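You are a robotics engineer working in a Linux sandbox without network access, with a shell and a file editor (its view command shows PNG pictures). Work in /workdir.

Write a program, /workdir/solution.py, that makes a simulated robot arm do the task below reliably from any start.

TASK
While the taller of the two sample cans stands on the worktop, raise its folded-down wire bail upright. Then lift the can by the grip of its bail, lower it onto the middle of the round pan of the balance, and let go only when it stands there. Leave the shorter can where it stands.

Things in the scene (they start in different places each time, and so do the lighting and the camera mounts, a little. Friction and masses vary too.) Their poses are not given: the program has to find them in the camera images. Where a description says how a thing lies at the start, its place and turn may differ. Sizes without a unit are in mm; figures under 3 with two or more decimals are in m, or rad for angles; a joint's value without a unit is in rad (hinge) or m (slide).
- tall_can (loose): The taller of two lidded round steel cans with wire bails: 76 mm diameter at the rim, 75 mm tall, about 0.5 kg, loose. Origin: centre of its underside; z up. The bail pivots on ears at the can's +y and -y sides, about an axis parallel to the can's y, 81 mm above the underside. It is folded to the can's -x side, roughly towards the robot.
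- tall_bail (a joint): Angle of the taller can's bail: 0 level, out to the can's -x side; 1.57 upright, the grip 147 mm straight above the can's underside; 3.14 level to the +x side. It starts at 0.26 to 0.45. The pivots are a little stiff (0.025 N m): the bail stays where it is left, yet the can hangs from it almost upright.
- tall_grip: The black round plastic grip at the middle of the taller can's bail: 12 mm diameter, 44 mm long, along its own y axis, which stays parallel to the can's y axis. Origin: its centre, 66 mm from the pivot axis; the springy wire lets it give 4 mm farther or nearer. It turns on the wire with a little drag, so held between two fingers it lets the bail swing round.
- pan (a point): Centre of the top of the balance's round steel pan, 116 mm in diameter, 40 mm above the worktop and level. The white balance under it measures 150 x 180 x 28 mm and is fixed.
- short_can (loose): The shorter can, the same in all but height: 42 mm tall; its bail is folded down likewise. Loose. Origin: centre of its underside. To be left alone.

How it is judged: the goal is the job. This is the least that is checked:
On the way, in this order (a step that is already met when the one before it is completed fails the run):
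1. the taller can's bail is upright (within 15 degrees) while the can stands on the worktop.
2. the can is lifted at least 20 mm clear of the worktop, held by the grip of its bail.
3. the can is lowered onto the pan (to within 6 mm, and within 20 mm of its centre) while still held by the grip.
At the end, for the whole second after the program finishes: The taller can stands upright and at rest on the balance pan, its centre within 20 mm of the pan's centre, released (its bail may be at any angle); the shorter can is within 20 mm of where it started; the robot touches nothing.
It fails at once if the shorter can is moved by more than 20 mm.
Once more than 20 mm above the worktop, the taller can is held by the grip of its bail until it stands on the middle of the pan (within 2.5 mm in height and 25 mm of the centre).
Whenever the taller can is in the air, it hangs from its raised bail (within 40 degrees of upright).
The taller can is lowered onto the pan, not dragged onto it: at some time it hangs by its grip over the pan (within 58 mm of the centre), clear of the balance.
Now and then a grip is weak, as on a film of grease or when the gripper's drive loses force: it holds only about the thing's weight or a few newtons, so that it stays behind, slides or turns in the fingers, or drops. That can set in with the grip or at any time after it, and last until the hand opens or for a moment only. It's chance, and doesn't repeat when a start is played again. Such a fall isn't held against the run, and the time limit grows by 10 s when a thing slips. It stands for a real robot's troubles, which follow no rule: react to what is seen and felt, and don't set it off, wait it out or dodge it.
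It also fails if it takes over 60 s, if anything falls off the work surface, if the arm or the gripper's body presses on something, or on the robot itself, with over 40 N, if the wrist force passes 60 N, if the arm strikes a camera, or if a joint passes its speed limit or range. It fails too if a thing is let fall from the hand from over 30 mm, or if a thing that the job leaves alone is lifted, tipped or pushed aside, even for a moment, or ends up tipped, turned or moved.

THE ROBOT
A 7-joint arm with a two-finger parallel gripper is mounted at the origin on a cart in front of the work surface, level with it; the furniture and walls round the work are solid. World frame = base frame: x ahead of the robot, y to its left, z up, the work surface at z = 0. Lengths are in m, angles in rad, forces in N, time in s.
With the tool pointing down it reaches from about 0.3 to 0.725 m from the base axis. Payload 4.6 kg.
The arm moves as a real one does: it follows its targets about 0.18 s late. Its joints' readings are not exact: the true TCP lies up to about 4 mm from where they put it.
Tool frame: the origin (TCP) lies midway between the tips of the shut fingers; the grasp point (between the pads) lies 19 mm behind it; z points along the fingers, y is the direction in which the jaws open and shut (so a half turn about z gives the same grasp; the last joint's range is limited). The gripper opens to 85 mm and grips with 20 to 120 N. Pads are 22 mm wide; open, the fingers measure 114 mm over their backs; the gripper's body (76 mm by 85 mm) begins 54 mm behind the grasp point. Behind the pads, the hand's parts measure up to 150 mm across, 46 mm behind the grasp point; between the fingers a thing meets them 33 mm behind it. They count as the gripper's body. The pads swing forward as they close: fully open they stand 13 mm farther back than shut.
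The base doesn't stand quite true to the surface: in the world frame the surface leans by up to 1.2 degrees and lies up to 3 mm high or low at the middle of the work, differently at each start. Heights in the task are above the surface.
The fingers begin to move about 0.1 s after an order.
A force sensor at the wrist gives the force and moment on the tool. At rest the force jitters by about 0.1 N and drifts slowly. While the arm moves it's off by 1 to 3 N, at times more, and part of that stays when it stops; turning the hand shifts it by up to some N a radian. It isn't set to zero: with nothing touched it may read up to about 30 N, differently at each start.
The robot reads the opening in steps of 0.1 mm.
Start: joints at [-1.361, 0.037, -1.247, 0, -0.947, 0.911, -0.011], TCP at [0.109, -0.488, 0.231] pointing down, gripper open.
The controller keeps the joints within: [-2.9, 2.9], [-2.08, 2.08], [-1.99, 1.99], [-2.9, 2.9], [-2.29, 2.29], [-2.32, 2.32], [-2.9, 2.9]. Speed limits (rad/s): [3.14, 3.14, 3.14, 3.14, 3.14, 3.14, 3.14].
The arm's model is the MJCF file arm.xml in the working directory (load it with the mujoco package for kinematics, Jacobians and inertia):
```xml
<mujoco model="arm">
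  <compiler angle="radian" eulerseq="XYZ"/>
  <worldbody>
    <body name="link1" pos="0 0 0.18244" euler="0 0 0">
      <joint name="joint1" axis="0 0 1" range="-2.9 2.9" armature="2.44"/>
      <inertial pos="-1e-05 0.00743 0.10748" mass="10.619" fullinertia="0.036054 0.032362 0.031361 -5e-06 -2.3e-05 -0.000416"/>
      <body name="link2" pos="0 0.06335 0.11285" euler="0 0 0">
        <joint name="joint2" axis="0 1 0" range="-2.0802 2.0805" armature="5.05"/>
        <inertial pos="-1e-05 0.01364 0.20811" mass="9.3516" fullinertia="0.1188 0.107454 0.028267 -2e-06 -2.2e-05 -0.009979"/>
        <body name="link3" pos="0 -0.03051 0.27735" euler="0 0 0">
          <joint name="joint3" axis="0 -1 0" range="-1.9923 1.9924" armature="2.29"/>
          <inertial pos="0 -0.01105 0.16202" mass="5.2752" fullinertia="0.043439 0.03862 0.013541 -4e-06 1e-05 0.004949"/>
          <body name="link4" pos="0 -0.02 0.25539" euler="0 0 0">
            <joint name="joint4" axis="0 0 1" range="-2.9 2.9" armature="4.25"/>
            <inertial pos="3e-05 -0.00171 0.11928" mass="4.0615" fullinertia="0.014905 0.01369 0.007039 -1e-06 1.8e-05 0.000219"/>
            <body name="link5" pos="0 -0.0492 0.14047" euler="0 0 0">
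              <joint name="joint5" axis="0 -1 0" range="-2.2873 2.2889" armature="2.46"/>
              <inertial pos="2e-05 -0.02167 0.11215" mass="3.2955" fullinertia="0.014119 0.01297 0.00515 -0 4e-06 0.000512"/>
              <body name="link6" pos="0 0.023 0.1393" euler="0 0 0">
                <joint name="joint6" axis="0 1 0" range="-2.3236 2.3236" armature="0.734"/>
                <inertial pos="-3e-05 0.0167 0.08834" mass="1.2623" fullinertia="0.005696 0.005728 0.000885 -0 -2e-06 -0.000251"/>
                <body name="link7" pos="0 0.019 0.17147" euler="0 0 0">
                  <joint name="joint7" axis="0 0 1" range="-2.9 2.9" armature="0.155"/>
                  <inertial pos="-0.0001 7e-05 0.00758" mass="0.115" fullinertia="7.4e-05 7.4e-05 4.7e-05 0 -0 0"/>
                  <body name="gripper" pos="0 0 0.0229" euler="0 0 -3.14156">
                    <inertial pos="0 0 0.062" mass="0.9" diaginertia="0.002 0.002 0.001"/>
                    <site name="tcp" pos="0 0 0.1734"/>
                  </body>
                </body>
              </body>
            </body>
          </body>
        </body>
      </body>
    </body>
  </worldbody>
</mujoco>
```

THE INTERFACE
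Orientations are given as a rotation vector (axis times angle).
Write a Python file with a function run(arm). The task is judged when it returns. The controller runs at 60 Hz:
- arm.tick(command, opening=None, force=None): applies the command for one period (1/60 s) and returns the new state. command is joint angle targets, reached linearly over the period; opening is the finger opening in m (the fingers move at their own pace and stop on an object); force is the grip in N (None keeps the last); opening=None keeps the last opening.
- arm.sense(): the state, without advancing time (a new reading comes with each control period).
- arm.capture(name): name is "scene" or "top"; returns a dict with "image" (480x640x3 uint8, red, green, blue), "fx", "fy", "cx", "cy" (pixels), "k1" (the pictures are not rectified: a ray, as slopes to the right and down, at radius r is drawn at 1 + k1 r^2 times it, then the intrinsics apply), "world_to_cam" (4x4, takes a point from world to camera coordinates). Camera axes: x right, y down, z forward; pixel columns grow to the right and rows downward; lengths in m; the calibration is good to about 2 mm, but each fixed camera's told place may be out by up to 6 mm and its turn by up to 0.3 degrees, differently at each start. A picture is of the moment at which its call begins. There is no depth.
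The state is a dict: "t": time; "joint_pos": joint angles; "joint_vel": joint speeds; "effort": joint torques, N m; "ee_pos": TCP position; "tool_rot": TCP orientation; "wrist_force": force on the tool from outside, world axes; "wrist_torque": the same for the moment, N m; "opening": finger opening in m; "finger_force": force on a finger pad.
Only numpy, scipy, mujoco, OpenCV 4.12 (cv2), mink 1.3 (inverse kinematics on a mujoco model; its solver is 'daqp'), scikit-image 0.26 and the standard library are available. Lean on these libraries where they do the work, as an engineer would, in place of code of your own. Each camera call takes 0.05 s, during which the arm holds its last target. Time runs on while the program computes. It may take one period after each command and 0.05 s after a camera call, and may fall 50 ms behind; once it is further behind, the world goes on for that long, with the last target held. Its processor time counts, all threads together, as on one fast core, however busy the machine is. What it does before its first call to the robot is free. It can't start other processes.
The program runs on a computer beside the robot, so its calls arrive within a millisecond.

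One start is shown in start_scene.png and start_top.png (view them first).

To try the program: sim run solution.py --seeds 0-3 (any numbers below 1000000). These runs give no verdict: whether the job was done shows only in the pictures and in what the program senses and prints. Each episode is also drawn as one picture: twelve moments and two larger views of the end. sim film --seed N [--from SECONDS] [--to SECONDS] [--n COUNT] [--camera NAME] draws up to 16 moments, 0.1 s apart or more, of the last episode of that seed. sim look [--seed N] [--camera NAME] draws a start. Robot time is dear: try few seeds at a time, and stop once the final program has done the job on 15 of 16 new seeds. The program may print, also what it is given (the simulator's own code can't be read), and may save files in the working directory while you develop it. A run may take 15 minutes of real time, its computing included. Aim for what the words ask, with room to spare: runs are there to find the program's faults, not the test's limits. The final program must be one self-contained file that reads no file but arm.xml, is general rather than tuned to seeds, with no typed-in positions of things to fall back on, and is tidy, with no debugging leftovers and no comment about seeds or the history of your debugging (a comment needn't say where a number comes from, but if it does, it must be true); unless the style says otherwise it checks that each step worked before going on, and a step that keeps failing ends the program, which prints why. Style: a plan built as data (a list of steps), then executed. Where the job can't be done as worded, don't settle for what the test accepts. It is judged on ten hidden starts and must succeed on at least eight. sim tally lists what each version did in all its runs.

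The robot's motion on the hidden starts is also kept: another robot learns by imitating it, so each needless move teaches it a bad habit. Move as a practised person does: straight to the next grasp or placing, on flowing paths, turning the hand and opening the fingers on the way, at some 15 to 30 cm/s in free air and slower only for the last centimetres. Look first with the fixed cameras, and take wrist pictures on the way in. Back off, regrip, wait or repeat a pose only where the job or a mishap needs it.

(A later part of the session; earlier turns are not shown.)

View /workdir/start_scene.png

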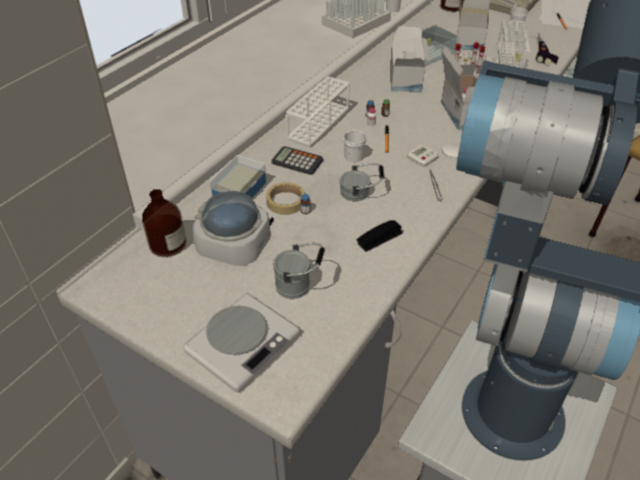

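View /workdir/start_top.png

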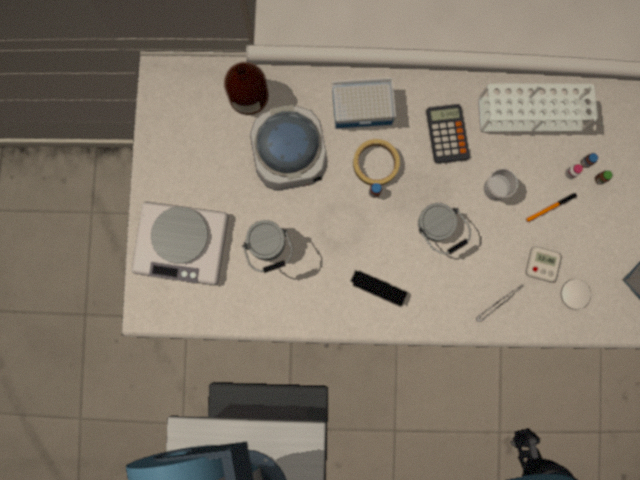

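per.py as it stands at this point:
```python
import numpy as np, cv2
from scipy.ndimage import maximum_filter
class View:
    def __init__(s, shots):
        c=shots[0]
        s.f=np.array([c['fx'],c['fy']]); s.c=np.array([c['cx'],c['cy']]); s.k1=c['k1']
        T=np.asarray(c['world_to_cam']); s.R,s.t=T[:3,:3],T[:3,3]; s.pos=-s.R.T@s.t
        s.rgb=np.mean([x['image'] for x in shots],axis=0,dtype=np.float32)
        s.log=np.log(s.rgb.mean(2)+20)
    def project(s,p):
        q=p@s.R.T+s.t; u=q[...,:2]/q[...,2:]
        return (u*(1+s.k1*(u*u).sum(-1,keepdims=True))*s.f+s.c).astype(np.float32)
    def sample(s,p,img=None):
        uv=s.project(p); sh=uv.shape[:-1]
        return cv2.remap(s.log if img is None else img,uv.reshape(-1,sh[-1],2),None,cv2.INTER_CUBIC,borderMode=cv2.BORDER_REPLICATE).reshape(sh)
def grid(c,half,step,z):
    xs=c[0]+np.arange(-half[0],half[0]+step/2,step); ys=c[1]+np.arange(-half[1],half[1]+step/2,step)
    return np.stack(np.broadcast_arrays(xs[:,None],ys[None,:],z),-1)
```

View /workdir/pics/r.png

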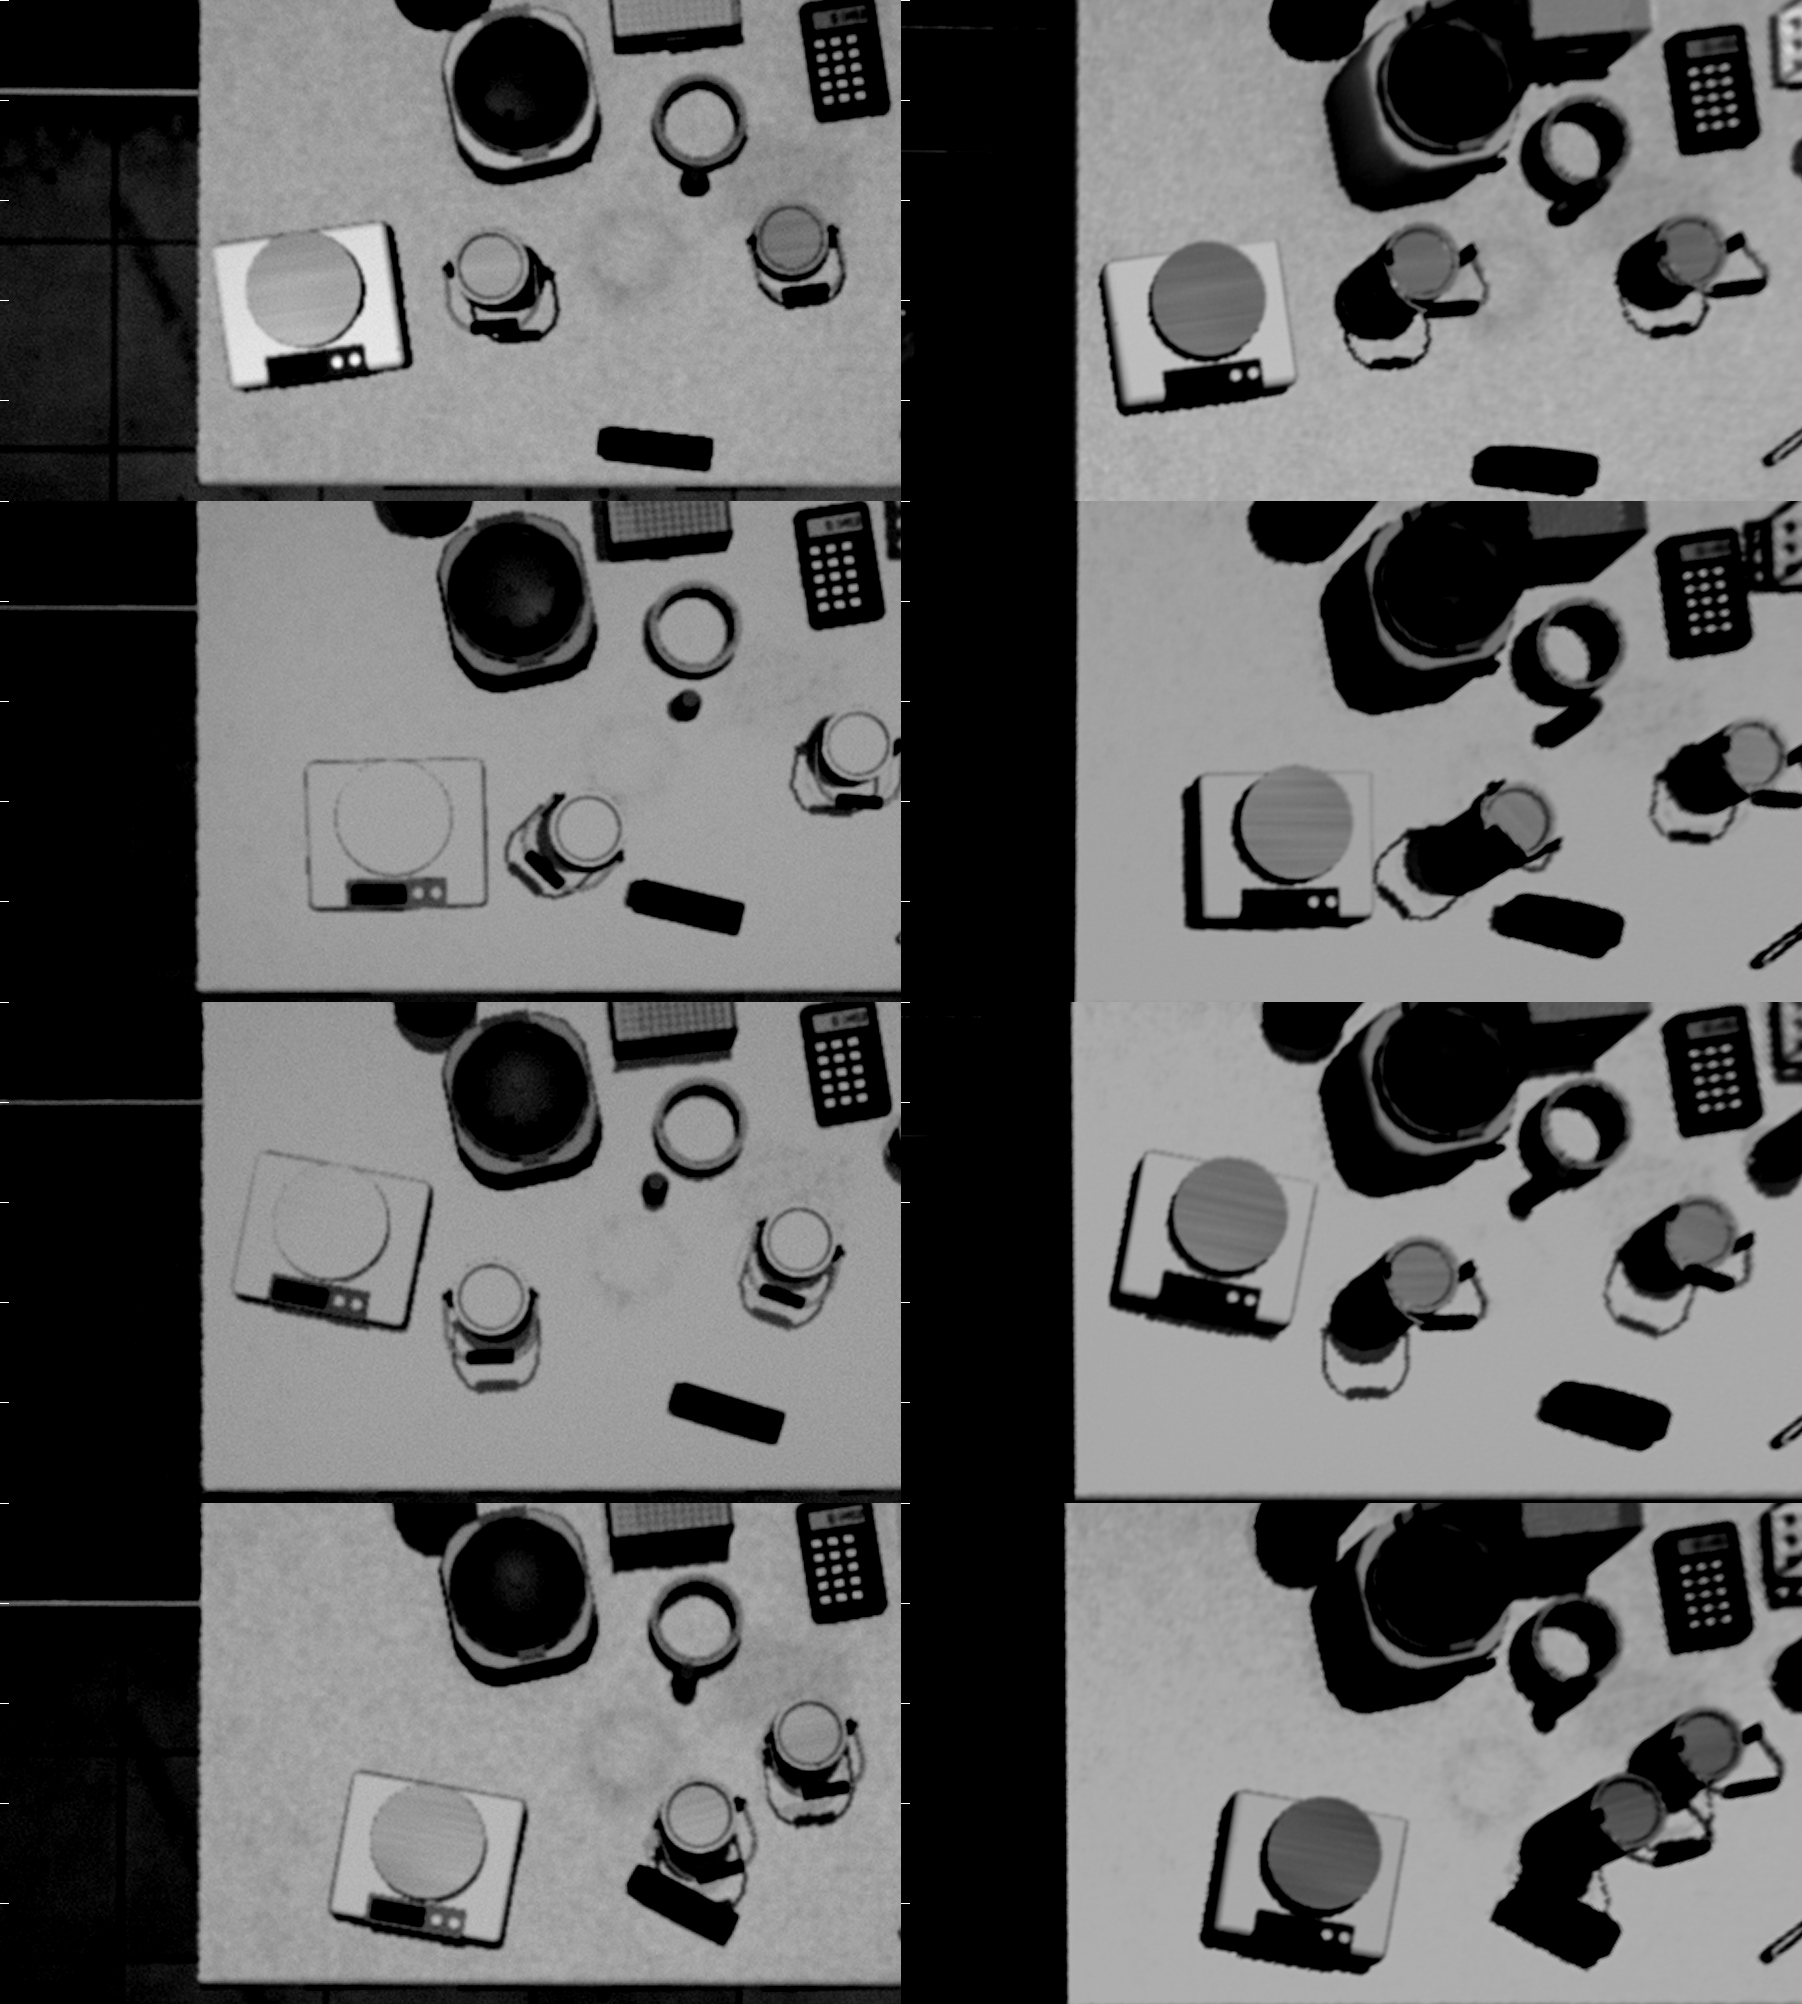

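```bash
cd /workdir; cat >> per.py <<'E'
from scipy.optimize import least_squares, minimize
from skimage.feature import peak_local_max
STEP=0.002
def ring_map(view,pts,radius,groove):
    im=cv2.GaussianBlur(view.sample(pts),(0,0),0.7)
    if groove:
        dxx,dyy,dxy=(cv2.Sobel(im,cv2.CV_32F,a,b,scale=0.25) for a,b in ((2,0),(0,2),(1,1)))
        c,s=dxx-dyy,2*dxy; mag=np.hypot(c,s)
        w=(dxx+dyy>0)/(mag+0.015)
    else:
        dx,dy=(cv2.Sobel(im,cv2.CV_32F,a,b,scale=0.125) for a,b in ((1,0),(0,1)))
        c,s=dx*dx-dy*dy,2*dx*dy
        w=1/(np.hypot(c,s)+0.008**2)
    n=int(radius/STEP)+3
    y,x=np.mgrid[-n:n+1,-n:n+1]*STEP
    k=np.exp(-0.5*((np.hypot(x,y)-radius)/0.0012)**2); k/=k.sum(); a=2*np.arctan2(y,x)
    return cv2.filter2D((c*w).astype(np.float32),-1,k*np.cos(a))+cv2.filter2D((s*w).astype(np.float32),-1,k*np.sin(a))
def find_rings(views,z,radius,groove,n=3):
    pts=grid((0.52,0),(0.26,0.55),STEP,z)
    top,side=(ring_map(v,pts,radius,groove) for v in views)
    m=9
    both=top+cv2.dilate(side,cv2.getStructuringElement(cv2.MORPH_ELLIPSE,(2*m+1,)*2))
    out=[]
    for i,j in peak_local_max(both,min_distance=12,num_peaks=n,threshold_abs=0.4):
        w=side[i-m:i+m+1,j-m:j+m+1]; a,b=np.unravel_index(w.argmax(),w.shape)
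        out.append((top[i,j],w.max(),pts[i,j],pts[i-m+a,j-m+b]))
    return out
E
cat > t2.py <<'E'
import pickle,numpy as np,cv2,time
from per import *
np.set_printoptions(precision=0,suppress=True)
for i in range(16):
    d=pickle.load(open(f'data/s{i}.pkl','rb'))
    t=time.process_time()
    vs=[View([d[n],d[n+'2']]) for n in ('top','scene')]
    for nm,z,r,g in (('tall',.075,.032,1),('short',.042,.032,1),('pan',.04,.058,0)):
        print(i,nm,' | '.join('%.2f %.2f %s %s'%(a,b,p[:2]*1e3,(q-p)[:2]*1e3) for a,b,p,q in find_rings(vs,z,r,g)))
    print(time.process_time()-t)
E
python t2.py
```

```text
0 tall 0.44 0.29 [528. -42.] [-12.   0.] | 0.12 0.56 [ 608. -202.] [14. 12.] | 0.29 0.30 [ 668. -500.] [-8. 16.]
0 short 0.62 0.24 [534. -40.] [  2. -18.] | 0.37 0.29 [ 554. -336.] [-12.   6.] | 0.45 0.20 [ 684. -522.] [ 0. -2.]
0 pan 0.73 0.87 [514. 148.] [-16.  -2.] | 0.71 0.72 [712. -84.] [  4. -12.] | 0.43 0.57 [ 662. -238.] [-4. 18.]
0.8763861819999998
1 tall 0.41 0.34 [ 406. -320.] [4. 8.] | 0.35 0.32 [468. -48.] [-4. 18.] | 0.16 0.51 [ 632. -164.] [  0. -14.]
1 short 0.28 0.49 [ 662. -224.] [-8. 16.] | 0.38 0.37 [478. -54.] [4. 2.] | 0.52 0.24 [ 406. -326.] [ 18. -18.]
1 pan 0.83 0.90 [488. 118.] [2. 4.] | 0.78 0.72 [716. -66.] [  4. -18.] | 0.41 0.64 [ 678. -222.] [-18.  10.]
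0.5788767619999997
2 tall 0.15 0.50 [ 642. -172.] [-16.  -4.] | 0.47 0.17 [ 666. -248.] [-18.  -2.] | 0.32 0.27 [ 474. -410.] [-14.  16.]
2 short 0.49 0.27 [ 642. -508.] [ 0. 14.] | 0.40 0.29 [ 484. -428.] [  2. -14.] | 0.10 0.51 [ 636. -216.] [12. 10.]
2 pan 0.80 0.91 [432.  18.] [-14.  10.] | 0.72 0.76 [720. -74.] [ -4. -10.] | 0.57 0.59 [ 430. -158.] [-8. 18.]
0.570088165
3 tall 0.44 0.34 [ 378. -322.] [ 4. 12.] | 0.16 0.57 [ 640. -178.] [ -2. -12.] | 0.16 0.48 [ 338. -254.] [14. 12.]
3 short 0.60 0.26 [ 380. -326.] [ 16. -10.] | 0.45 0.38 [ 504. -180.] [4. 8.] | 0.30 0.41 [ 680. -252.] [-6. 16.]
3 pan 0.80 0.90 [416. 132.] [ 4. 10.] | 0.75 0.61 [718. -82.] [  8. -18.] | 0.39 0.58 [ 660. -242.] [14. 18.]
0.5049008599999998
4 tall 0.41 0.30 [ 476. -298.] [ 8. -4.] | 0.14 0.55 [ 636. -172.] [  0. -16.] | 0.40 0.22 [ 484. -142.] [-12.  18.]
4 short 0.57 0.27 [ 480. -302.] [-6. 18.] | 0.41 0.35 [ 494. -144.] [ 6. -2.] | 0.27 0.48 [ 658. -234.] [ 0. 14.]
4 pan 0.58 0.89 [460.  14.] [ 2. -6.] | 0.84 0.59 [714. -70.] [ 14. -18.] | 0.41 0.80 [ 684. -232.] [-16.  12.]
0.6572023099999997
5 tall 0.16 0.58 [ 636. -174.] [  2. -10.] | 0.38 0.33 [ 402. -402.] [ 2. 12.] | 0.39 0.32 [ 530. -122.] [-8. 18.]
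5 short 0.37 0.44 [ 676. -250.] [-4. 18.] | 0.41 0.40 [ 538. -130.] [8. 4.] | 0.52 0.30 [ 404. -410.] [ 14. -16.]
5 pan 0.59 0.88 [502.  36.] [ 4. -4.] | 0.68 0.68 [720. -86.] [  8. -18.] | 0.38 0.62 [ 688. -226.] [-16.   8.]
0.5252116659999997
6 tall 0.42 0.35 [500. -44.] [6. 4.] | 0.14 0.54 [ 642. -176.] [  2. -12.] | 0.36 0.29 [ 662. -460.] [ 2. 14.]
6 short 0.56 0.27 [506. -40.] [-10.  14.] | 0.44 0.34 [ 562. -348.] [6. 4.] | 0.35 0.41 [ 680. -252.] [-4. 18.]
6 pan 0.55 0.87 [584. 118.] [4. 2.] | 0.72 0.61 [720. -80.] [ 14. -12.] | 0.49 0.69 [ 682. -236.] [-8. 18.]
0.5453185569999999
7 tall 0.40 0.32 [ 472. -450.] [-12.  14.] | 0.14 0.57 [ 638. -172.] [-14. -12.] | 0.23 0.40 [486. -82.] [ 2. 18.]
7 short 0.55 0.33 [ 476. -460.] [  2. -18.] | 0.45 0.37 [518. -98.] [-8.  6.] | 0.28 0.44 [ 660. -246.] [ 0. 16.]
7 pan 0.79 0.91 [502. 104.] [-8.  4.] | 0.75 0.71 [716. -78.] [  2. -16.] | 0.38 0.77 [ 664. -234.] [-4. 16.]
0.6207609999999999
8 tall 0.16 0.58 [ 640. -174.] [  0. -18.] | 0.41 0.29 [ 466. -100.] [ 8. -2.] | 0.40 0.24 [ 642. -486.] [ 6. 10.]
8 short 0.60 0.27 [ 470. -100.] [-8. 16.] | 0.27 0.50 [ 662. -238.] [ 2. 14.] | 0.43 0.31 [ 540. -370.] [8. 0.]
8 pan 0.66 0.78 [480. 100.] [10. -4.] | 0.74 0.63 [718. -84.] [ 14. -14.] | 0.39 0.59 [ 690. -232.] [-14.   8.]
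0.5538610219999995
9 tall 0.18 0.63 [ 614. -192.] [12. 16.] | 0.14 0.63 [ 642. -170.] [-16.  -6.] | 0.45 0.31 [ 484. -246.] [-12.   8.]
9 short 0.61 0.25 [ 488. -248.] [ -6. -18.] | 0.30 0.46 [ 670. -232.] [-8.  8.] | 0.41 0.33 [ 570. -360.] [-14.   8.]
9 pan 0.72 0.89 [464.  24.] [-14.   2.] | 0.77 0.74 [720. -76.] [ -2. -18.] | 0.33 0.69 [ 678. -220.] [-18.  10.]
0.5857399770000002
10 tall 0.18 0.54 [ 640. -170.] [ -8. -12.] | 0.41 0.29 [ 476. -284.] [ 0. -2.] | 0.38 0.23 [ 508. -130.] [-10.   8.]
10 short 0.54 0.22 [ 480. -290.] [  6. -18.] | 0.22 0.50 [ 668. -228.] [-12.  16.] | 0.37 0.29 [ 514. -138.] [0. 4.]
10 pan 0.84 0.89 [512.  38.] [-2.  2.] | 0.84 0.56 [720. -68.] [  6. -16.] | 0.34 0.68 [ 668. -230.] [ 0. 18.]
0.5790373760000005
11 tall 0.36 0.31 [ 418. -226.] [-2. 14.] | 0.35 0.31 [ 626. -480.] [-2. 14.] | 0.18 0.47 [ 630. -172.] [ -4. -14.]
11 short 0.38 0.36 [ 670. -248.] [-6. 16.] | 0.43 0.30 [ 422. -228.] [  8. -18.] | 0.33 0.33 [ 634. -494.] [ 14. -12.]
11 pan 0.80 0.88 [496.  22.] [2. 4.] | 0.72 0.80 [708. -78.] [  8. -16.] | 0.47 0.71 [ 648. -246.] [-4. 18.]
0.5026814890000004
12 tall 0.45 0.34 [ 506. -424.] [  4. -12.] | 0.37 0.38 [540. -96.] [-10.  18.] | 0.39 0.26 [ 634. -500.] [-6. -4.]
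12 short 0.60 0.29 [ 512. -432.] [ 0. -8.] | 0.44 0.36 [ 552. -102.] [ 2. -6.] | 0.33 0.42 [ 680. -246.] [-8.  4.]
12 pan 0.71 0.88 [542. 134.] [ 2. -8.] | 0.73 0.51 [710. -80.] [ 14. -14.] | 0.43 0.73 [ 688. -236.] [-14.  10.]
0.5552105679999997
13 tall 0.44 0.29 [ 536. -308.] [-14.   6.] | 0.11 0.59 [ 642. -174.] [-12. -14.] | 0.37 0.22 [ 682. -498.] [-4.  8.]
13 short 0.57 0.20 [ 540. -312.] [  6. -18.] | 0.41 0.35 [534. -94.] [-8.  0.] | 0.21 0.52 [ 666. -234.] [-12.  14.]
13 pan 0.83 0.86 [456. 126.] [-6. -4.] | 0.71 0.70 [712. -80.] [  8. -16.] | 0.49 0.72 [ 678. -236.] [-12.  16.]
0.48955895699999985
14 tall 0.15 0.58 [ 638. -164.] [ -2. -14.] | 0.43 0.23 [ 496. -286.] [ 0. 10.] | 0.43 0.22 [ 666. -240.] [-14. -18.]
14 short 0.25 0.54 [ 666. -226.] [-4. 16.] | 0.53 0.19 [ 500. -290.] [ 16. -18.] | 0.40 0.27 [ 556. -144.] [6. 0.]
14 pan 0.86 0.89 [438.  52.] [2. 6.] | 0.72 0.67 [718. -72.] [  8. -16.] | 0.43 0.56 [ 660. -232.] [ 2. 12.]
0.49514497500000054
15 tall 0.14 0.57 [ 634. -170.] [-14. -12.] | 0.41 0.30 [ 468. -138.] [-12.  -4.] | 0.18 0.43 [ 518. -368.] [ 4. 12.]
15 short 0.58 0.27 [ 472. -138.] [ 14. -18.] | 0.26 0.46 [ 656. -238.] [ 0. 10.] | 0.40 0.31 [ 550. -402.] [-6.  8.]
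15 pan 0.76 0.69 [712. -74.] [  4. -18.] | 0.61 0.80 [482.  60.] [-2. -4.] | 0.35 0.72 [ 666. -230.] [-8. 18.]
0.43404883100000013
```

```bash
cd /workdir; cat > t3.py <<'E'
import pickle,numpy as np,cv2,time
from per import *
np.set_printoptions(precision=2,suppress=True,linewidth=200)
def prof(v,c,rs,n=64):
    a=np.arange(n)*2*np.pi/n
    return v.sample(c+rs[None,:,None]*np.stack([np.cos(a),np.sin(a),0*a],-1)[:,None,:]),a
ims=[]
for i,c in ((0,(.528,-.042,.075)),(0,(.554,-.336,.042)),(1,(.406,-.32,.075)),(6,(.5,-.044,.075)),(7,(.472,-.45,.075)),(11,(.418,-.226,.075))):
    d=pickle.load(open(f'data/s{i}.pkl','rb'))
    vs=[View([d[n],d[n+'2']]) for n in ('top','scene')]
    c=np.array(c); v=vs[0]
    for it in range(3):
        rs=np.arange(.026,.036,.00025); P,a=prof(v,c,rs); r=rs[P.argmin(1)]
        f=least_squares(lambda x:r-x[0]-x[1]*np.cos(a)-x[2]*np.sin(a),[.031,0,0],loss='cauchy',f_scale=.0005).x
        c[:2]+=f[1:]
    print(f[0]*1e3,c*1e3)
    P,a=prof(v,c,np.arange(.022,.044,.001)); print(np.median(P,0)-np.median(P[:,0]))
    ims.append(np.vstack([np.clip((v.sample(grid(c,(.075,.075),.0005,c[2]))-np.median(P[:,0]))*300+150,0,255)[::-1,::-1] for v in vs]))
cv2.imwrite('pics/r.png',np.hstack(ims))
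E
python t3.py
```

View /workdir/pics/r.png

```text
30.836105036406334 [529.01 -42.19  75.  ]
[ 0.    0.    0.    0.   -0.   -0.01 -0.04 -0.09 -0.13 -0.14 -0.11 -0.07 -0.04 -0.02 -0.04 -0.1  -0.16 -0.22 -0.23 -0.17 -0.08 -0.03]
35.29978942837912 [ 556.5 -338.5   42. ]
[ 0.   -0.   -0.01 -0.01 -0.01 -0.03 -0.02 -0.01 -0.03 -0.04 -0.08 -0.09 -0.1  -0.11 -0.12 -0.14 -0.12 -0.05 -0.01  0.01  0.04  0.05]
30.66919844499971 [ 405.37 -321.05   75.  ]
[ 0.    0.    0.    0.   -0.   -0.02 -0.05 -0.09 -0.12 -0.13 -0.1  -0.06 -0.03 -0.03 -0.02 -0.02 -0.01  0.01  0.05  0.05  0.07  0.08]
30.762204172712362 [500.75 -43.17  75.  ]
[ 0.   -0.   -0.   -0.   -0.   -0.02 -0.04 -0.09 -0.13 -0.14 -0.11 -0.07 -0.04 -0.03 -0.05 -0.1  -0.15 -0.2  -0.22 -0.21 -0.18 -0.15]
30.63629418510977 [ 472.57 -451.42   75.  ]
[ 0.   -0.   -0.   -0.   -0.01 -0.02 -0.06 -0.12 -0.15 -0.16 -0.12 -0.07 -0.04 -0.03 -0.04 -0.07 -0.09 -0.07 -0.05 -0.01 -0.    0.01]
30.683616357325 [ 419.66 -224.4    75.  ]
[ 0.   -0.   -0.   -0.   -0.01 -0.02 -0.05 -0.08 -0.12 -0.12 -0.1  -0.06 -0.03 -0.03 -0.07 -0.14 -0.22 -0.22 -0.15 -0.09 -0.04 -0.01]
[ WARN:0@1.332] global loadsave.cpp:1063 imwrite_ Unsupported depth image for selected encoder is fallbacked to CV_8U.
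```

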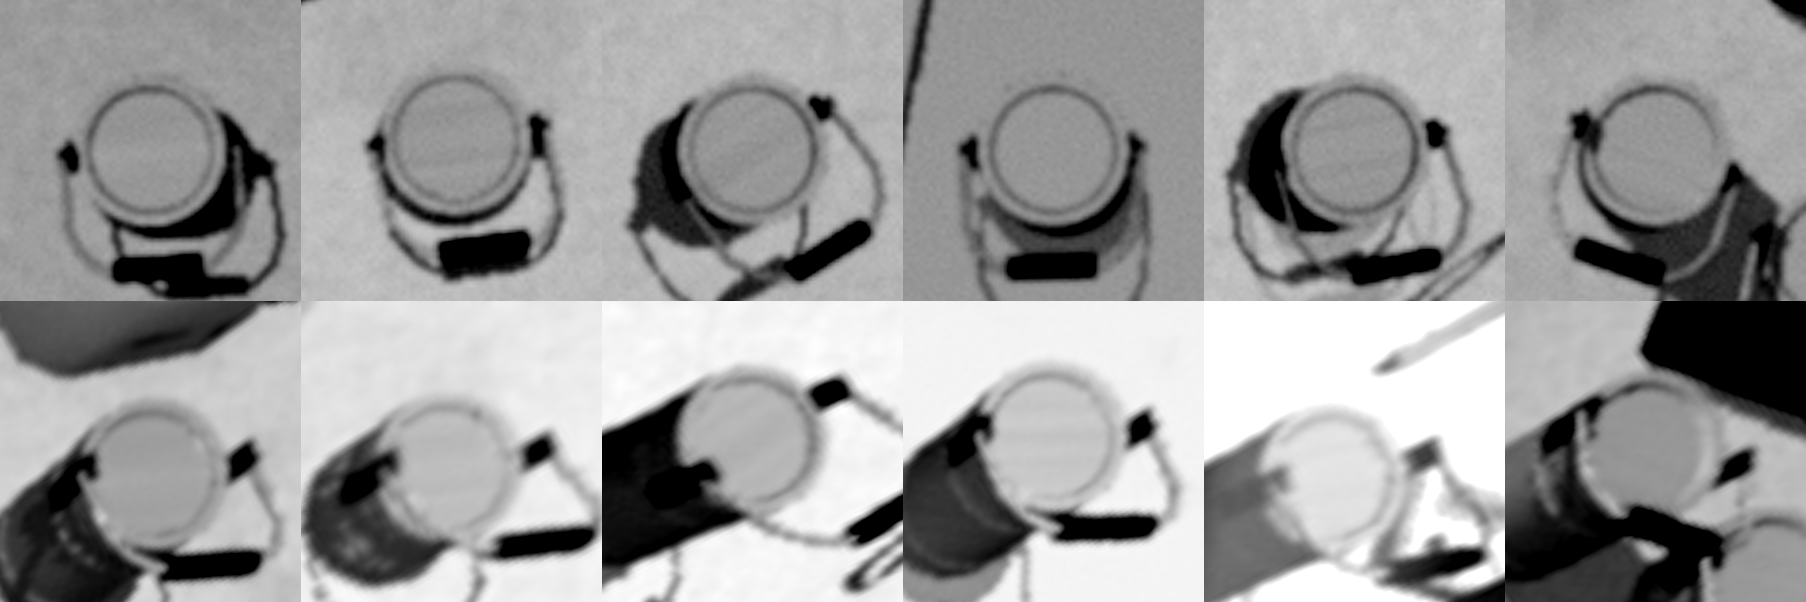

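```bash
cd /workdir; cat > per.py <<'E'
import numpy as np, cv2
from scipy.optimize import least_squares, minimize
from skimage.feature import peak_local_max
cv2.setNumThreads(1)
CAN_RADIUS=.038; GROOVE_RADIUS=.0307; PAN_RADIUS=.058; PAN_HEIGHT=.04
TALL,SHORT=.075,.042; EAR_RISE=.006; BAIL=.066; GRIP_RADIUS=.006; GRIP_LENGTH=.044
UP=np.array([0,0,1.])
def unit(v): return v/np.linalg.norm(v,axis=-1,keepdims=True)
def heading(yaw): return np.stack([np.cos(yaw),np.sin(yaw),np.zeros_like(yaw)],-1)
class View:
    def __init__(s, shots):
        c=shots[0]
        s.f=np.array([c['fx'],c['fy']]); s.c=np.array([c['cx'],c['cy']]); s.k1=c['k1']
        T=np.asarray(c['world_to_cam']); s.R,s.t=T[:3,:3],T[:3,3]; s.pos=-s.R.T@s.t
        s.rgb=np.mean([x['image'] for x in shots],axis=0,dtype=np.float32)
        s.log=np.log(s.rgb.mean(2)+20)
    def project(s,p):
        q=p@s.R.T+s.t; u=q[...,:2]/q[...,2:]
        return (u*(1+s.k1*(u[...,:1]**2+u[...,1:]**2))*s.f+s.c).astype(np.float32)
    def sample(s,p):
        uv=s.project(p); sh=uv.shape[:-1]
        return cv2.remap(s.log,uv.reshape(-1,sh[-1],2),None,cv2.INTER_CUBIC,borderMode=cv2.BORDER_REPLICATE).reshape(sh)
def grid(c,half,step,z):
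    xs=c[0]+np.arange(-half[0],half[0]+step/2,step); ys=c[1]+np.arange(-half[1],half[1]+step/2,step)
    return np.stack(np.broadcast_arrays(xs[:,None],ys[None,:],z),-1)
def disc_scores(view,pts,radius,groove=None):
    step=pts[0,1,1]-pts[0,0,1]
    im=cv2.GaussianBlur(view.sample(pts),(0,0),0.0012/step)
    mm=0.001/step
    n=int((radius+.004)/step)
    y,x=np.mgrid[-n:n+1,-n:n+1]*step; r=np.hypot(x,y); a=2*np.arctan2(y,x)
    def ring(c,s,at):
        k=np.exp(-0.5*((r-at)/0.001)**2); k/=k.sum()
        return cv2.filter2D(c,-1,k*np.cos(a))+cv2.filter2D(s,-1,k*np.sin(a))
    dx,dy=(cv2.Sobel(im,cv2.CV_32F,i,j,scale=mm/8) for i,j in ((1,0),(0,1)))
    e=dx*dx+dy*dy
    w=1/(e+(0.01 if groove else .004)**2)
    score=ring((dx*dx-dy*dy)*w,2*dx*dy*w,radius)
    inner=(r<(groove or radius)-.007).astype(np.float32)
    flat=1-cv2.filter2D(e/(e+0.015**2),-1,inner/inner.sum())
    if groove:
        dxx,dyy,dxy=(cv2.Sobel(im,cv2.CV_32F,i,j,scale=mm*mm/4) for i,j in ((2,0),(0,2),(1,1)))
        c,s=dxx-dyy,2*dxy
        w=(dxx+dyy>0)/(np.hypot(c,s)+0.004)
        score=0.33*score+0.67*ring(c*w,s*w,groove)
    return score*flat
def refine(view,c,reach,*shape):
    step=.001; n=int(reach/step); half=shape[0]+reach+.008
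    pts=grid(c,(half,half),step,c[2]); sc=disc_scores(view,pts,*shape); m=len(sc)//2
    w=sc[m-n:m+n+1,m-n:m+n+1]; i,j=np.array(np.unravel_index(w.argmax(),w.shape))+m-n
    sub=[np.clip(.5*(a-c_)/min(a-2*b+c_,-1e-6),-1,1) for a,b,c_ in (sc[i-1:i+2,j],sc[i,j-1:j+2])]
    return sc[i,j],pts[i,j]+step*np.array([*sub,0])
def candidates(view,z,*shape,n=4):
    pts=grid((0.52,0),(0.26,0.55),.002,z); sc=disc_scores(view,pts,*shape)
    return [(sc[i,j],pts[i,j]) for i,j in peak_local_max(sc,min_distance=15,num_peaks=n,threshold_abs=0.1)]
def at_height(view,p,z): return view.pos+(p-view.pos)*(z-view.pos[2])/(p[2]-view.pos[2])
def grip_centre(lid,yaw,angle):
    return lid+EAR_RISE*UP+BAIL*(np.sin(angle)[...,None]*UP-np.cos(angle)[...,None]*heading(yaw))
def grip_scores(view,lid,yaw,angle):
    c=grip_centre(lid,yaw,angle); ax=heading(yaw+np.pi/2)
    ray=unit(c-view.pos); side=unit(np.cross(ax,ray))
    cap=GRIP_RADIUS*np.abs((ax*ray).sum(-1))/np.linalg.norm(np.cross(ax,ray),axis=-1)
    def at(u,v,ext=0):
        u,v=np.broadcast_arrays(u,v)
        return view.sample(c[...,None,:]+(u+np.asarray(ext)[...,None])[...,None]*ax[...,None,:]+v[:,None]*side[...,None,:])
    along=np.linspace(-.018,.018,7); across=np.array([-.003,0,.003]); g=.0022
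    steps=[at(along,s*(GRIP_RADIUS+g))-at(along,s*(GRIP_RADIUS-g)) for s in (1,-1)]
    steps+=[at(s*(GRIP_LENGTH/2+g),across,s*cap)-at(s*(GRIP_LENGTH/2-g),across,s*cap) for s in (1,-1)]
    edge=np.tanh(np.concatenate(steps,-1)/.6).mean(-1)
    core=at(along,0.)
    return edge-.5*(core.max(-1)-core.min(-1))
def find_bail(views,lids,yaws,angles):
    for k in range(2):
        Y,A=np.meshgrid(yaws,angles,indexing='ij')
        S=[grip_scores(v,l,Y,A) for v,l in zip(views,lids)]
        i=np.unravel_index(sum(S).argmax(),Y.shape)
        yaws=Y[i]+np.linspace(-.04,.04,17); angles=A[i]+np.linspace(-.04,.04,17)
    return S[0][i],S[1][i],Y[i],A[i]
E
cat > t2.py <<'E'
import pickle,numpy as np,cv2,time
from per import *
np.set_printoptions(precision=1,suppress=True)
for i in range(16):
    d=pickle.load(open(f'data/s{i}.pkl','rb'))
    t=time.process_time()
    top,sc=vs=[View([d[n],d[n+'2']]) for n in ('top','scene')]
    c=candidates(sc,.04,.058)
    s,ps=refine(sc,c[0][1],.004,.058); s2,pt=refine(top,ps,.022,.058)
    print(i,'pan',['%.2f'%x[0] for x in c],'%.2f %.2f'%(s,s2),pt*1e3,(ps-pt)*1e3)
    c=candidates(top,.06,.038,.0307); print('  ',['%.2f'%x[0] for x in c])
    for _,p in c[:2]:
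        for h in (TALL,SHORT):
            s,a=refine(top,at_height(top,p,h),.003,.038,.0307); s2,b=refine(sc,a+ps-pt,.012,.038,.0307)
            print('    ',h,'%.2f %.2f'%(s,s2),a*1e3,(b-a)*1e3,'%.2f %.2f yaw %.2f ang %.2f'%find_bail(vs,(a,b),np.arange(-1.2,1.2,.04),np.arange(.1,.6,.03)))
    print(time.process_time()-t)
E
python t2.py
```

```text
0 pan ['0.85', '0.59', '0.36', '0.31'] 0.87 0.73 [512.5 148.7  40. ] [-10.4  -6.6   0. ]
   ['0.61', '0.51', '0.45', '0.33']
     0.075 0.63 0.48 [529.  -42.3  75. ] [-11.3  -0.9   0. ] 0.72 0.62 yaw 0.09 ang 0.35
     0.042 0.61 0.21 [533.9 -40.4  42. ] [  2.6 -17.5   0. ] 0.75 -0.02 yaw 0.09 ang 0.32
     0.075 0.51 0.00 [ 556.4 -335.1   75. ] [2.6 6.4 0. ] 0.63 -0.06 yaw 0.14 ang 0.49
     0.042 0.59 0.37 [ 562.1 -340.6   42. ] [-13.8   3.6   0. ] 0.71 0.59 yaw 0.14 ang 0.48
0.8691944709999999
1 pan ['0.87', '0.52', '0.31', '0.29'] 0.88 0.79 [488.3 119.1  40. ] [2.8 2.1 0. ]
   ['0.63', '0.55', '0.43', '0.19']
     0.075 0.62 0.42 [ 405.5 -321.3   75. ] [5.5 0.7 0. ] 0.72 0.69 yaw 0.57 ang 0.46
     0.042 0.63 0.11 [ 406.8 -326.3   42. ] [13.4 -9.9  0. ] 0.77 -0.13 yaw 0.60 ang 0.37
     0.075 0.53 0.11 [475.8 -55.6  75. ] [-9.9 15.1  0. ] 0.55 -0.13 yaw 0.19 ang 0.39
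     0.042 0.63 0.54 [479.1 -54.   42. ] [4.8 0.1 0. ] 0.72 0.70 yaw 0.19 ang 0.43
0.7066791349999999
2 pan ['0.88', '0.54', '0.32', '0.31'] 0.89 0.79 [432.4  18.6  40. ] [-13.2   9.1   0. ]
   ['0.59', '0.52', '0.48', '0.35']
     0.075 0.60 0.36 [ 480.3 -421.1   75. ] [-12.1  18.3   0. ] 0.67 0.50 yaw 0.10 ang 0.41
     0.042 0.59 0.17 [ 484.5 -427.9   42. ] [-9.4 -2.7  0. ] 0.26 0.14 yaw 0.07 ang 0.50
     0.075 0.53 0.05 [ 448.7 -149.1   75. ] [-4.8 22.1  0. ] 0.69 -0.21 yaw -0.01 ang 0.37
     0.042 0.60 0.34 [ 452.2 -149.2   42. ] [-10.4  12.8   0. ] 0.71 0.55 yaw 0.00 ang 0.35
0.7403422720000004
3 pan ['0.89', '0.45', '0.29', '0.27'] 0.89 0.79 [417.7 131.   40. ] [3.7 7.8 0. ]
   ['0.62', '0.51', '0.42', '0.23']
     0.075 0.62 0.50 [ 379.  -321.9   75. ] [1.7 9.1 0. ] 0.71 0.68 yaw 0.36 ang 0.41
     0.042 0.63 0.10 [ 380.9 -326.4   42. ] [ 8.3 -5.2  0. ] 0.68 -0.30 yaw 0.37 ang 0.36
     0.075 0.50 0.14 [ 499.8 -179.1   75. ] [-8.  20.8  0. ] -0.21 0.63 yaw -0.55 ang 0.24
     0.042 0.58 0.47 [ 504.9 -180.4   42. ] [2.7 7.3 0. ] 0.68 0.72 yaw -0.44 ang 0.35
0.6911410469999999
4 pan ['0.87', '0.52', '0.38', '0.33'] 0.87 0.58 [459.4  14.   40. ] [ 2.7 -5.2  0. ]
   ['0.60', '0.54', '0.45', '0.20']
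     0.075 0.59 0.47 [ 477.  -298.2   75. ] [ 8.4 -6.2  0. ] 0.72 0.63 yaw 0.14 ang 0.41
     0.042 0.61 0.10 [ 480.2 -302.8   42. ] [ 15.7 -15.6   0. ] 0.72 -0.15 yaw 0.17 ang 0.26
     0.075 0.53 0.06 [ 491.2 -142.4   75. ] [7.5 7.8 0. ] -0.08 0.68 yaw -0.01 ang 0.18
     0.042 0.62 0.49 [ 494.7 -143.2   42. ] [ 6.8 -2.9  0. ] 0.76 0.60 yaw -0.04 ang 0.46
0.75566259
5 pan ['0.87', '0.31', '0.30', '0.29'] 0.87 0.60 [498.6  36.6  40. ] [ 6.8 -4.9  0. ]
   ['0.59', '0.56', '0.47', '0.21']
     0.075 0.57 0.44 [ 402.4 -402.7   75. ] [6.5 3.4 0. ] 0.69 0.63 yaw -0.06 ang 0.46
     0.042 0.63 0.20 [ 404.7 -408.9   42. ] [ 12.2 -17.    0. ] 0.73 0.09 yaw -0.07 ang 0.45
     0.075 0.53 0.06 [ 534.  -129.6   75. ] [-1.4  8.1  0. ] -0.03 0.64 yaw -0.84 ang 0.09
     0.042 0.64 0.51 [ 539.5 -129.    42. ] [6.3 1.7 0. ] 0.73 0.77 yaw -0.74 ang 0.34
0.7423347900000001
6 pan ['0.86', '0.46', '0.33', '0.32'] 0.86 0.57 [584.1 118.3  40. ] [4.8 3.2 0. ]
   ['0.61', '0.57', '0.43', '0.23']
     0.075 0.62 0.50 [500.9 -43.2  75. ] [7.2 1.9 0. ] 0.69 0.67 yaw 0.04 ang 0.39
     0.042 0.60 0.15 [504.7 -40.8  42. ] [13.8 -9.8  0. ] 0.73 -0.17 yaw 0.02 ang 0.34
     0.075 0.55 0.10 [ 556.7 -343.8   75. ] [-0.1 15.9  0. ] 0.06 0.61 yaw -0.36 ang 0.15
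     0.042 0.65 0.44 [ 562.1 -348.7   42. ] [6.6 3.5 0. ] 0.70 0.64 yaw -0.32 ang 0.31
0.6658239229999996
7 pan ['0.88', '0.52', '0.36', '0.34'] 0.88 0.74 [501.7 103.6  40. ] [-4.6  1.1  0. ]
   ['0.62', '0.61', '0.43', '0.19']
     0.075 0.60 0.39 [ 472.6 -451.9   75. ] [-12.8  12.5   0. ] 0.65 0.37 yaw 0.19 ang 0.40
     0.042 0.63 0.21 [ 476.6 -459.8   42. ] [  5.9 -11.9   0. ] 0.68 -0.08 yaw 0.21 ang 0.34
     0.075 0.57 0.05 [513.9 -98.1  75. ] [-6.4 14.1  0. ] 0.77 -0.08 yaw -0.04 ang 0.35
     0.042 0.66 0.55 [518.9 -97.3  42. ] [-8.8  4.1  0. ] 0.77 0.63 yaw -0.03 ang 0.31
0.6140601600000002
8 pan ['0.78', '0.50', '0.29', '0.29'] 0.77 0.66 [479.3  99.2  40. ] [10.9 -2.9  0. ]
   ['0.68', '0.56', '0.43', '0.25']
     0.075 0.68 0.47 [ 466.4 -100.5   75. ] [ 8. -1.  0.] 0.78 0.64 yaw 0.41 ang 0.33
     0.042 0.69 0.18 [ 470.1 -100.3   42. ] [ 20.6 -15.9   0. ] 0.80 -0.18 yaw 0.41 ang 0.22
     0.075 0.53 0.08 [ 534.8 -364.8   75. ] [4.7 9.2 0. ] 0.21 0.54 yaw -0.28 ang 0.17
     0.042 0.63 0.35 [ 540.4 -371.    42. ] [ 9.6 -1.6  0. ] 0.78 0.57 yaw -0.26 ang 0.35
0.652189688
9 pan ['0.88', '0.48', '0.32', '0.31'] 0.88 0.72 [464.4  23.5  40. ] [-14.    3.1   0. ]
   ['0.64', '0.52', '0.42', '0.22']
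     0.075 0.65 0.48 [ 484.1 -245.3   75. ] [-11.7   5.9   0. ] 0.72 0.52 yaw 0.27 ang 0.46
     0.042 0.65 0.14 [ 487.9 -248.5   42. ] [-2.1 -9.9  0. ] 0.70 -0.32 yaw 0.28 ang 0.44
     0.075 0.49 0.02 [ 563.8 -353.3   75. ] [-27.   16.1   0. ] 0.67 -0.16 yaw 0.16 ang 0.38
     0.042 0.59 0.45 [ 569.6 -359.3   42. ] [-12.1   7.1   0. ] 0.67 0.50 yaw 0.16 ang 0.41
0.6449495159999996
10 pan ['0.88', '0.54', '0.38', '0.32'] 0.87 0.81 [512.   37.8  40. ] [-0.4 -2.1  0. ]
   ['0.61', '0.53', '0.46', '0.22']
     0.075 0.62 0.45 [ 476.3 -285.2   75. ] [-0.5  0.7  0. ] 0.75 0.66 yaw 0.08 ang 0.44
     0.042 0.63 0.12 [ 479.7 -288.8   42. ] [  8.8 -15.1   0. ] 0.64 0.03 yaw 0.08 ang 0.47
     0.075 0.49 0.12 [ 510.2 -137.9   75. ] [-8.1 10.   0. ] -0.05 0.58 yaw -0.67 ang 0.26
     0.042 0.61 0.35 [ 514.5 -137.9   42. ] [-0.7  1.3  0. ] 0.70 0.63 yaw -0.58 ang 0.45
0.6468138070000009
11 pan ['0.87', '0.61', '0.39', '0.29'] 0.85 0.78 [495.5  22.   40. ] [2.2 4.9 0. ]
   ['0.54', '0.46', '0.35', '0.21']
     0.075 0.55 0.33 [ 419.7 -224.4   75. ] [2.5 3.7 0. ] 0.74 0.61 yaw -0.33 ang 0.39
     0.042 0.55 0.14 [ 423.1 -227.    42. ] [ 6.4 -6.2  0. ] 0.73 -0.06 yaw -0.34 ang 0.28
     0.075 0.42 0.09 [ 364.8 -315.7   75. ] [-0.6 16.   0. ] 0.10 0.67 yaw -0.23 ang 0.10
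     0.042 0.51 0.26 [ 367.1 -320.5   42. ] [3.3 1.7 0. ] 0.71 0.69 yaw -0.22 ang 0.31
0.6026463900000003
12 pan ['0.86', '0.48', '0.34', '0.33'] 0.86 0.70 [542.6 134.5  40. ] [ 2.1 -7.7  0. ]
   ['0.64', '0.63', '0.44', '0.23']
     0.075 0.68 0.46 [ 507.  -425.3   75. ] [  4.2 -12.6   0. ] 0.63 0.67 yaw 0.60 ang 0.37
     0.042 0.68 0.10 [ 512.3 -432.9   42. ] [  9.4 -20.7   0. ] 0.78 -0.15 yaw 0.63 ang 0.21
     0.075 0.61 0.10 [ 546.1 -101.7   75. ] [-2.7  5.   0. ] 0.12 0.56 yaw -0.27 ang 0.21
     0.042 0.73 0.47 [ 552.4 -101.5   42. ] [ 1.3 -7.1  0. ] 0.74 0.60 yaw -0.21 ang 0.40
0.5366883800000011
13 pan ['0.85', '0.50', '0.33', '0.32'] 0.86 0.81 [456.2 126.9  40. ] [-5.5 -4.1  0. ]
   ['0.68', '0.56', '0.40', '0.23']
     0.075 0.69 0.44 [ 535.9 -308.3   75. ] [-6.7 -2.2  0. ] 0.66 0.63 yaw -0.08 ang 0.48
     0.042 0.68 0.12 [ 540.7 -312.4   42. ] [  5.9 -17.1   0. ] 0.69 0.02 yaw -0.12 ang 0.42
     0.075 0.53 0.09 [529.8 -96.2  75. ] [-11.9   8.6   0. ] 0.02 0.71 yaw -0.40 ang 0.08
     0.042 0.64 0.46 [534.3 -95.2  42. ] [-6.7 -2.   0. ] 0.73 0.71 yaw -0.35 ang 0.30
0.6310672249999989
14 pan ['0.88', '0.54', '0.35', '0.33'] 0.88 0.84 [439.1  51.1  40. ] [2.8 1.7 0. ]
   ['0.66', '0.57', '0.47', '0.28']
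     0.075 0.66 0.37 [ 495.6 -286.4   75. ] [2.5 0.7 0. ] 0.77 0.63 yaw 0.12 ang 0.28
     0.042 0.64 0.11 [ 500.7 -290.6   42. ] [  3.3 -10.9   0. ] 0.73 -0.07 yaw 0.14 ang 0.09
     0.075 0.54 0.04 [ 549.1 -143.7   75. ] [-3.  14.7  0. ] 0.76 -0.07 yaw 0.25 ang 0.34
     0.042 0.63 0.43 [ 555.6 -144.4   42. ] [3.1 1.  0. ] 0.79 0.56 yaw 0.25 ang 0.30
0.6507886850000002
15 pan ['0.78', '0.50', '0.37', '0.32'] 0.79 0.61 [483.5  60.4  40. ] [-4.  -5.8  0. ]
   ['0.64', '0.45', '0.44', '0.22']
     0.075 0.64 0.36 [ 468.3 -138.2   75. ] [-8.5  3.4  0. ] 0.71 0.79 yaw -0.76 ang 0.45
     0.042 0.65 0.16 [ 472.4 -137.7   42. ] [  9.  -14.7   0. ] 0.66 -0.01 yaw -0.80 ang 0.40
     0.075 0.45 0.12 [ 666.6 -244.7   75. ] [ 1.9 -8.9  0. ] -0.10 0.42 yaw -0.95 ang 0.12
     0.042 0.44 0.02 [ 675.3 -248.3   42. ] [-12.8   7.2   0. ] 0.04 0.23 yaw -0.87 ang 0.59
0.6291959789999986
```

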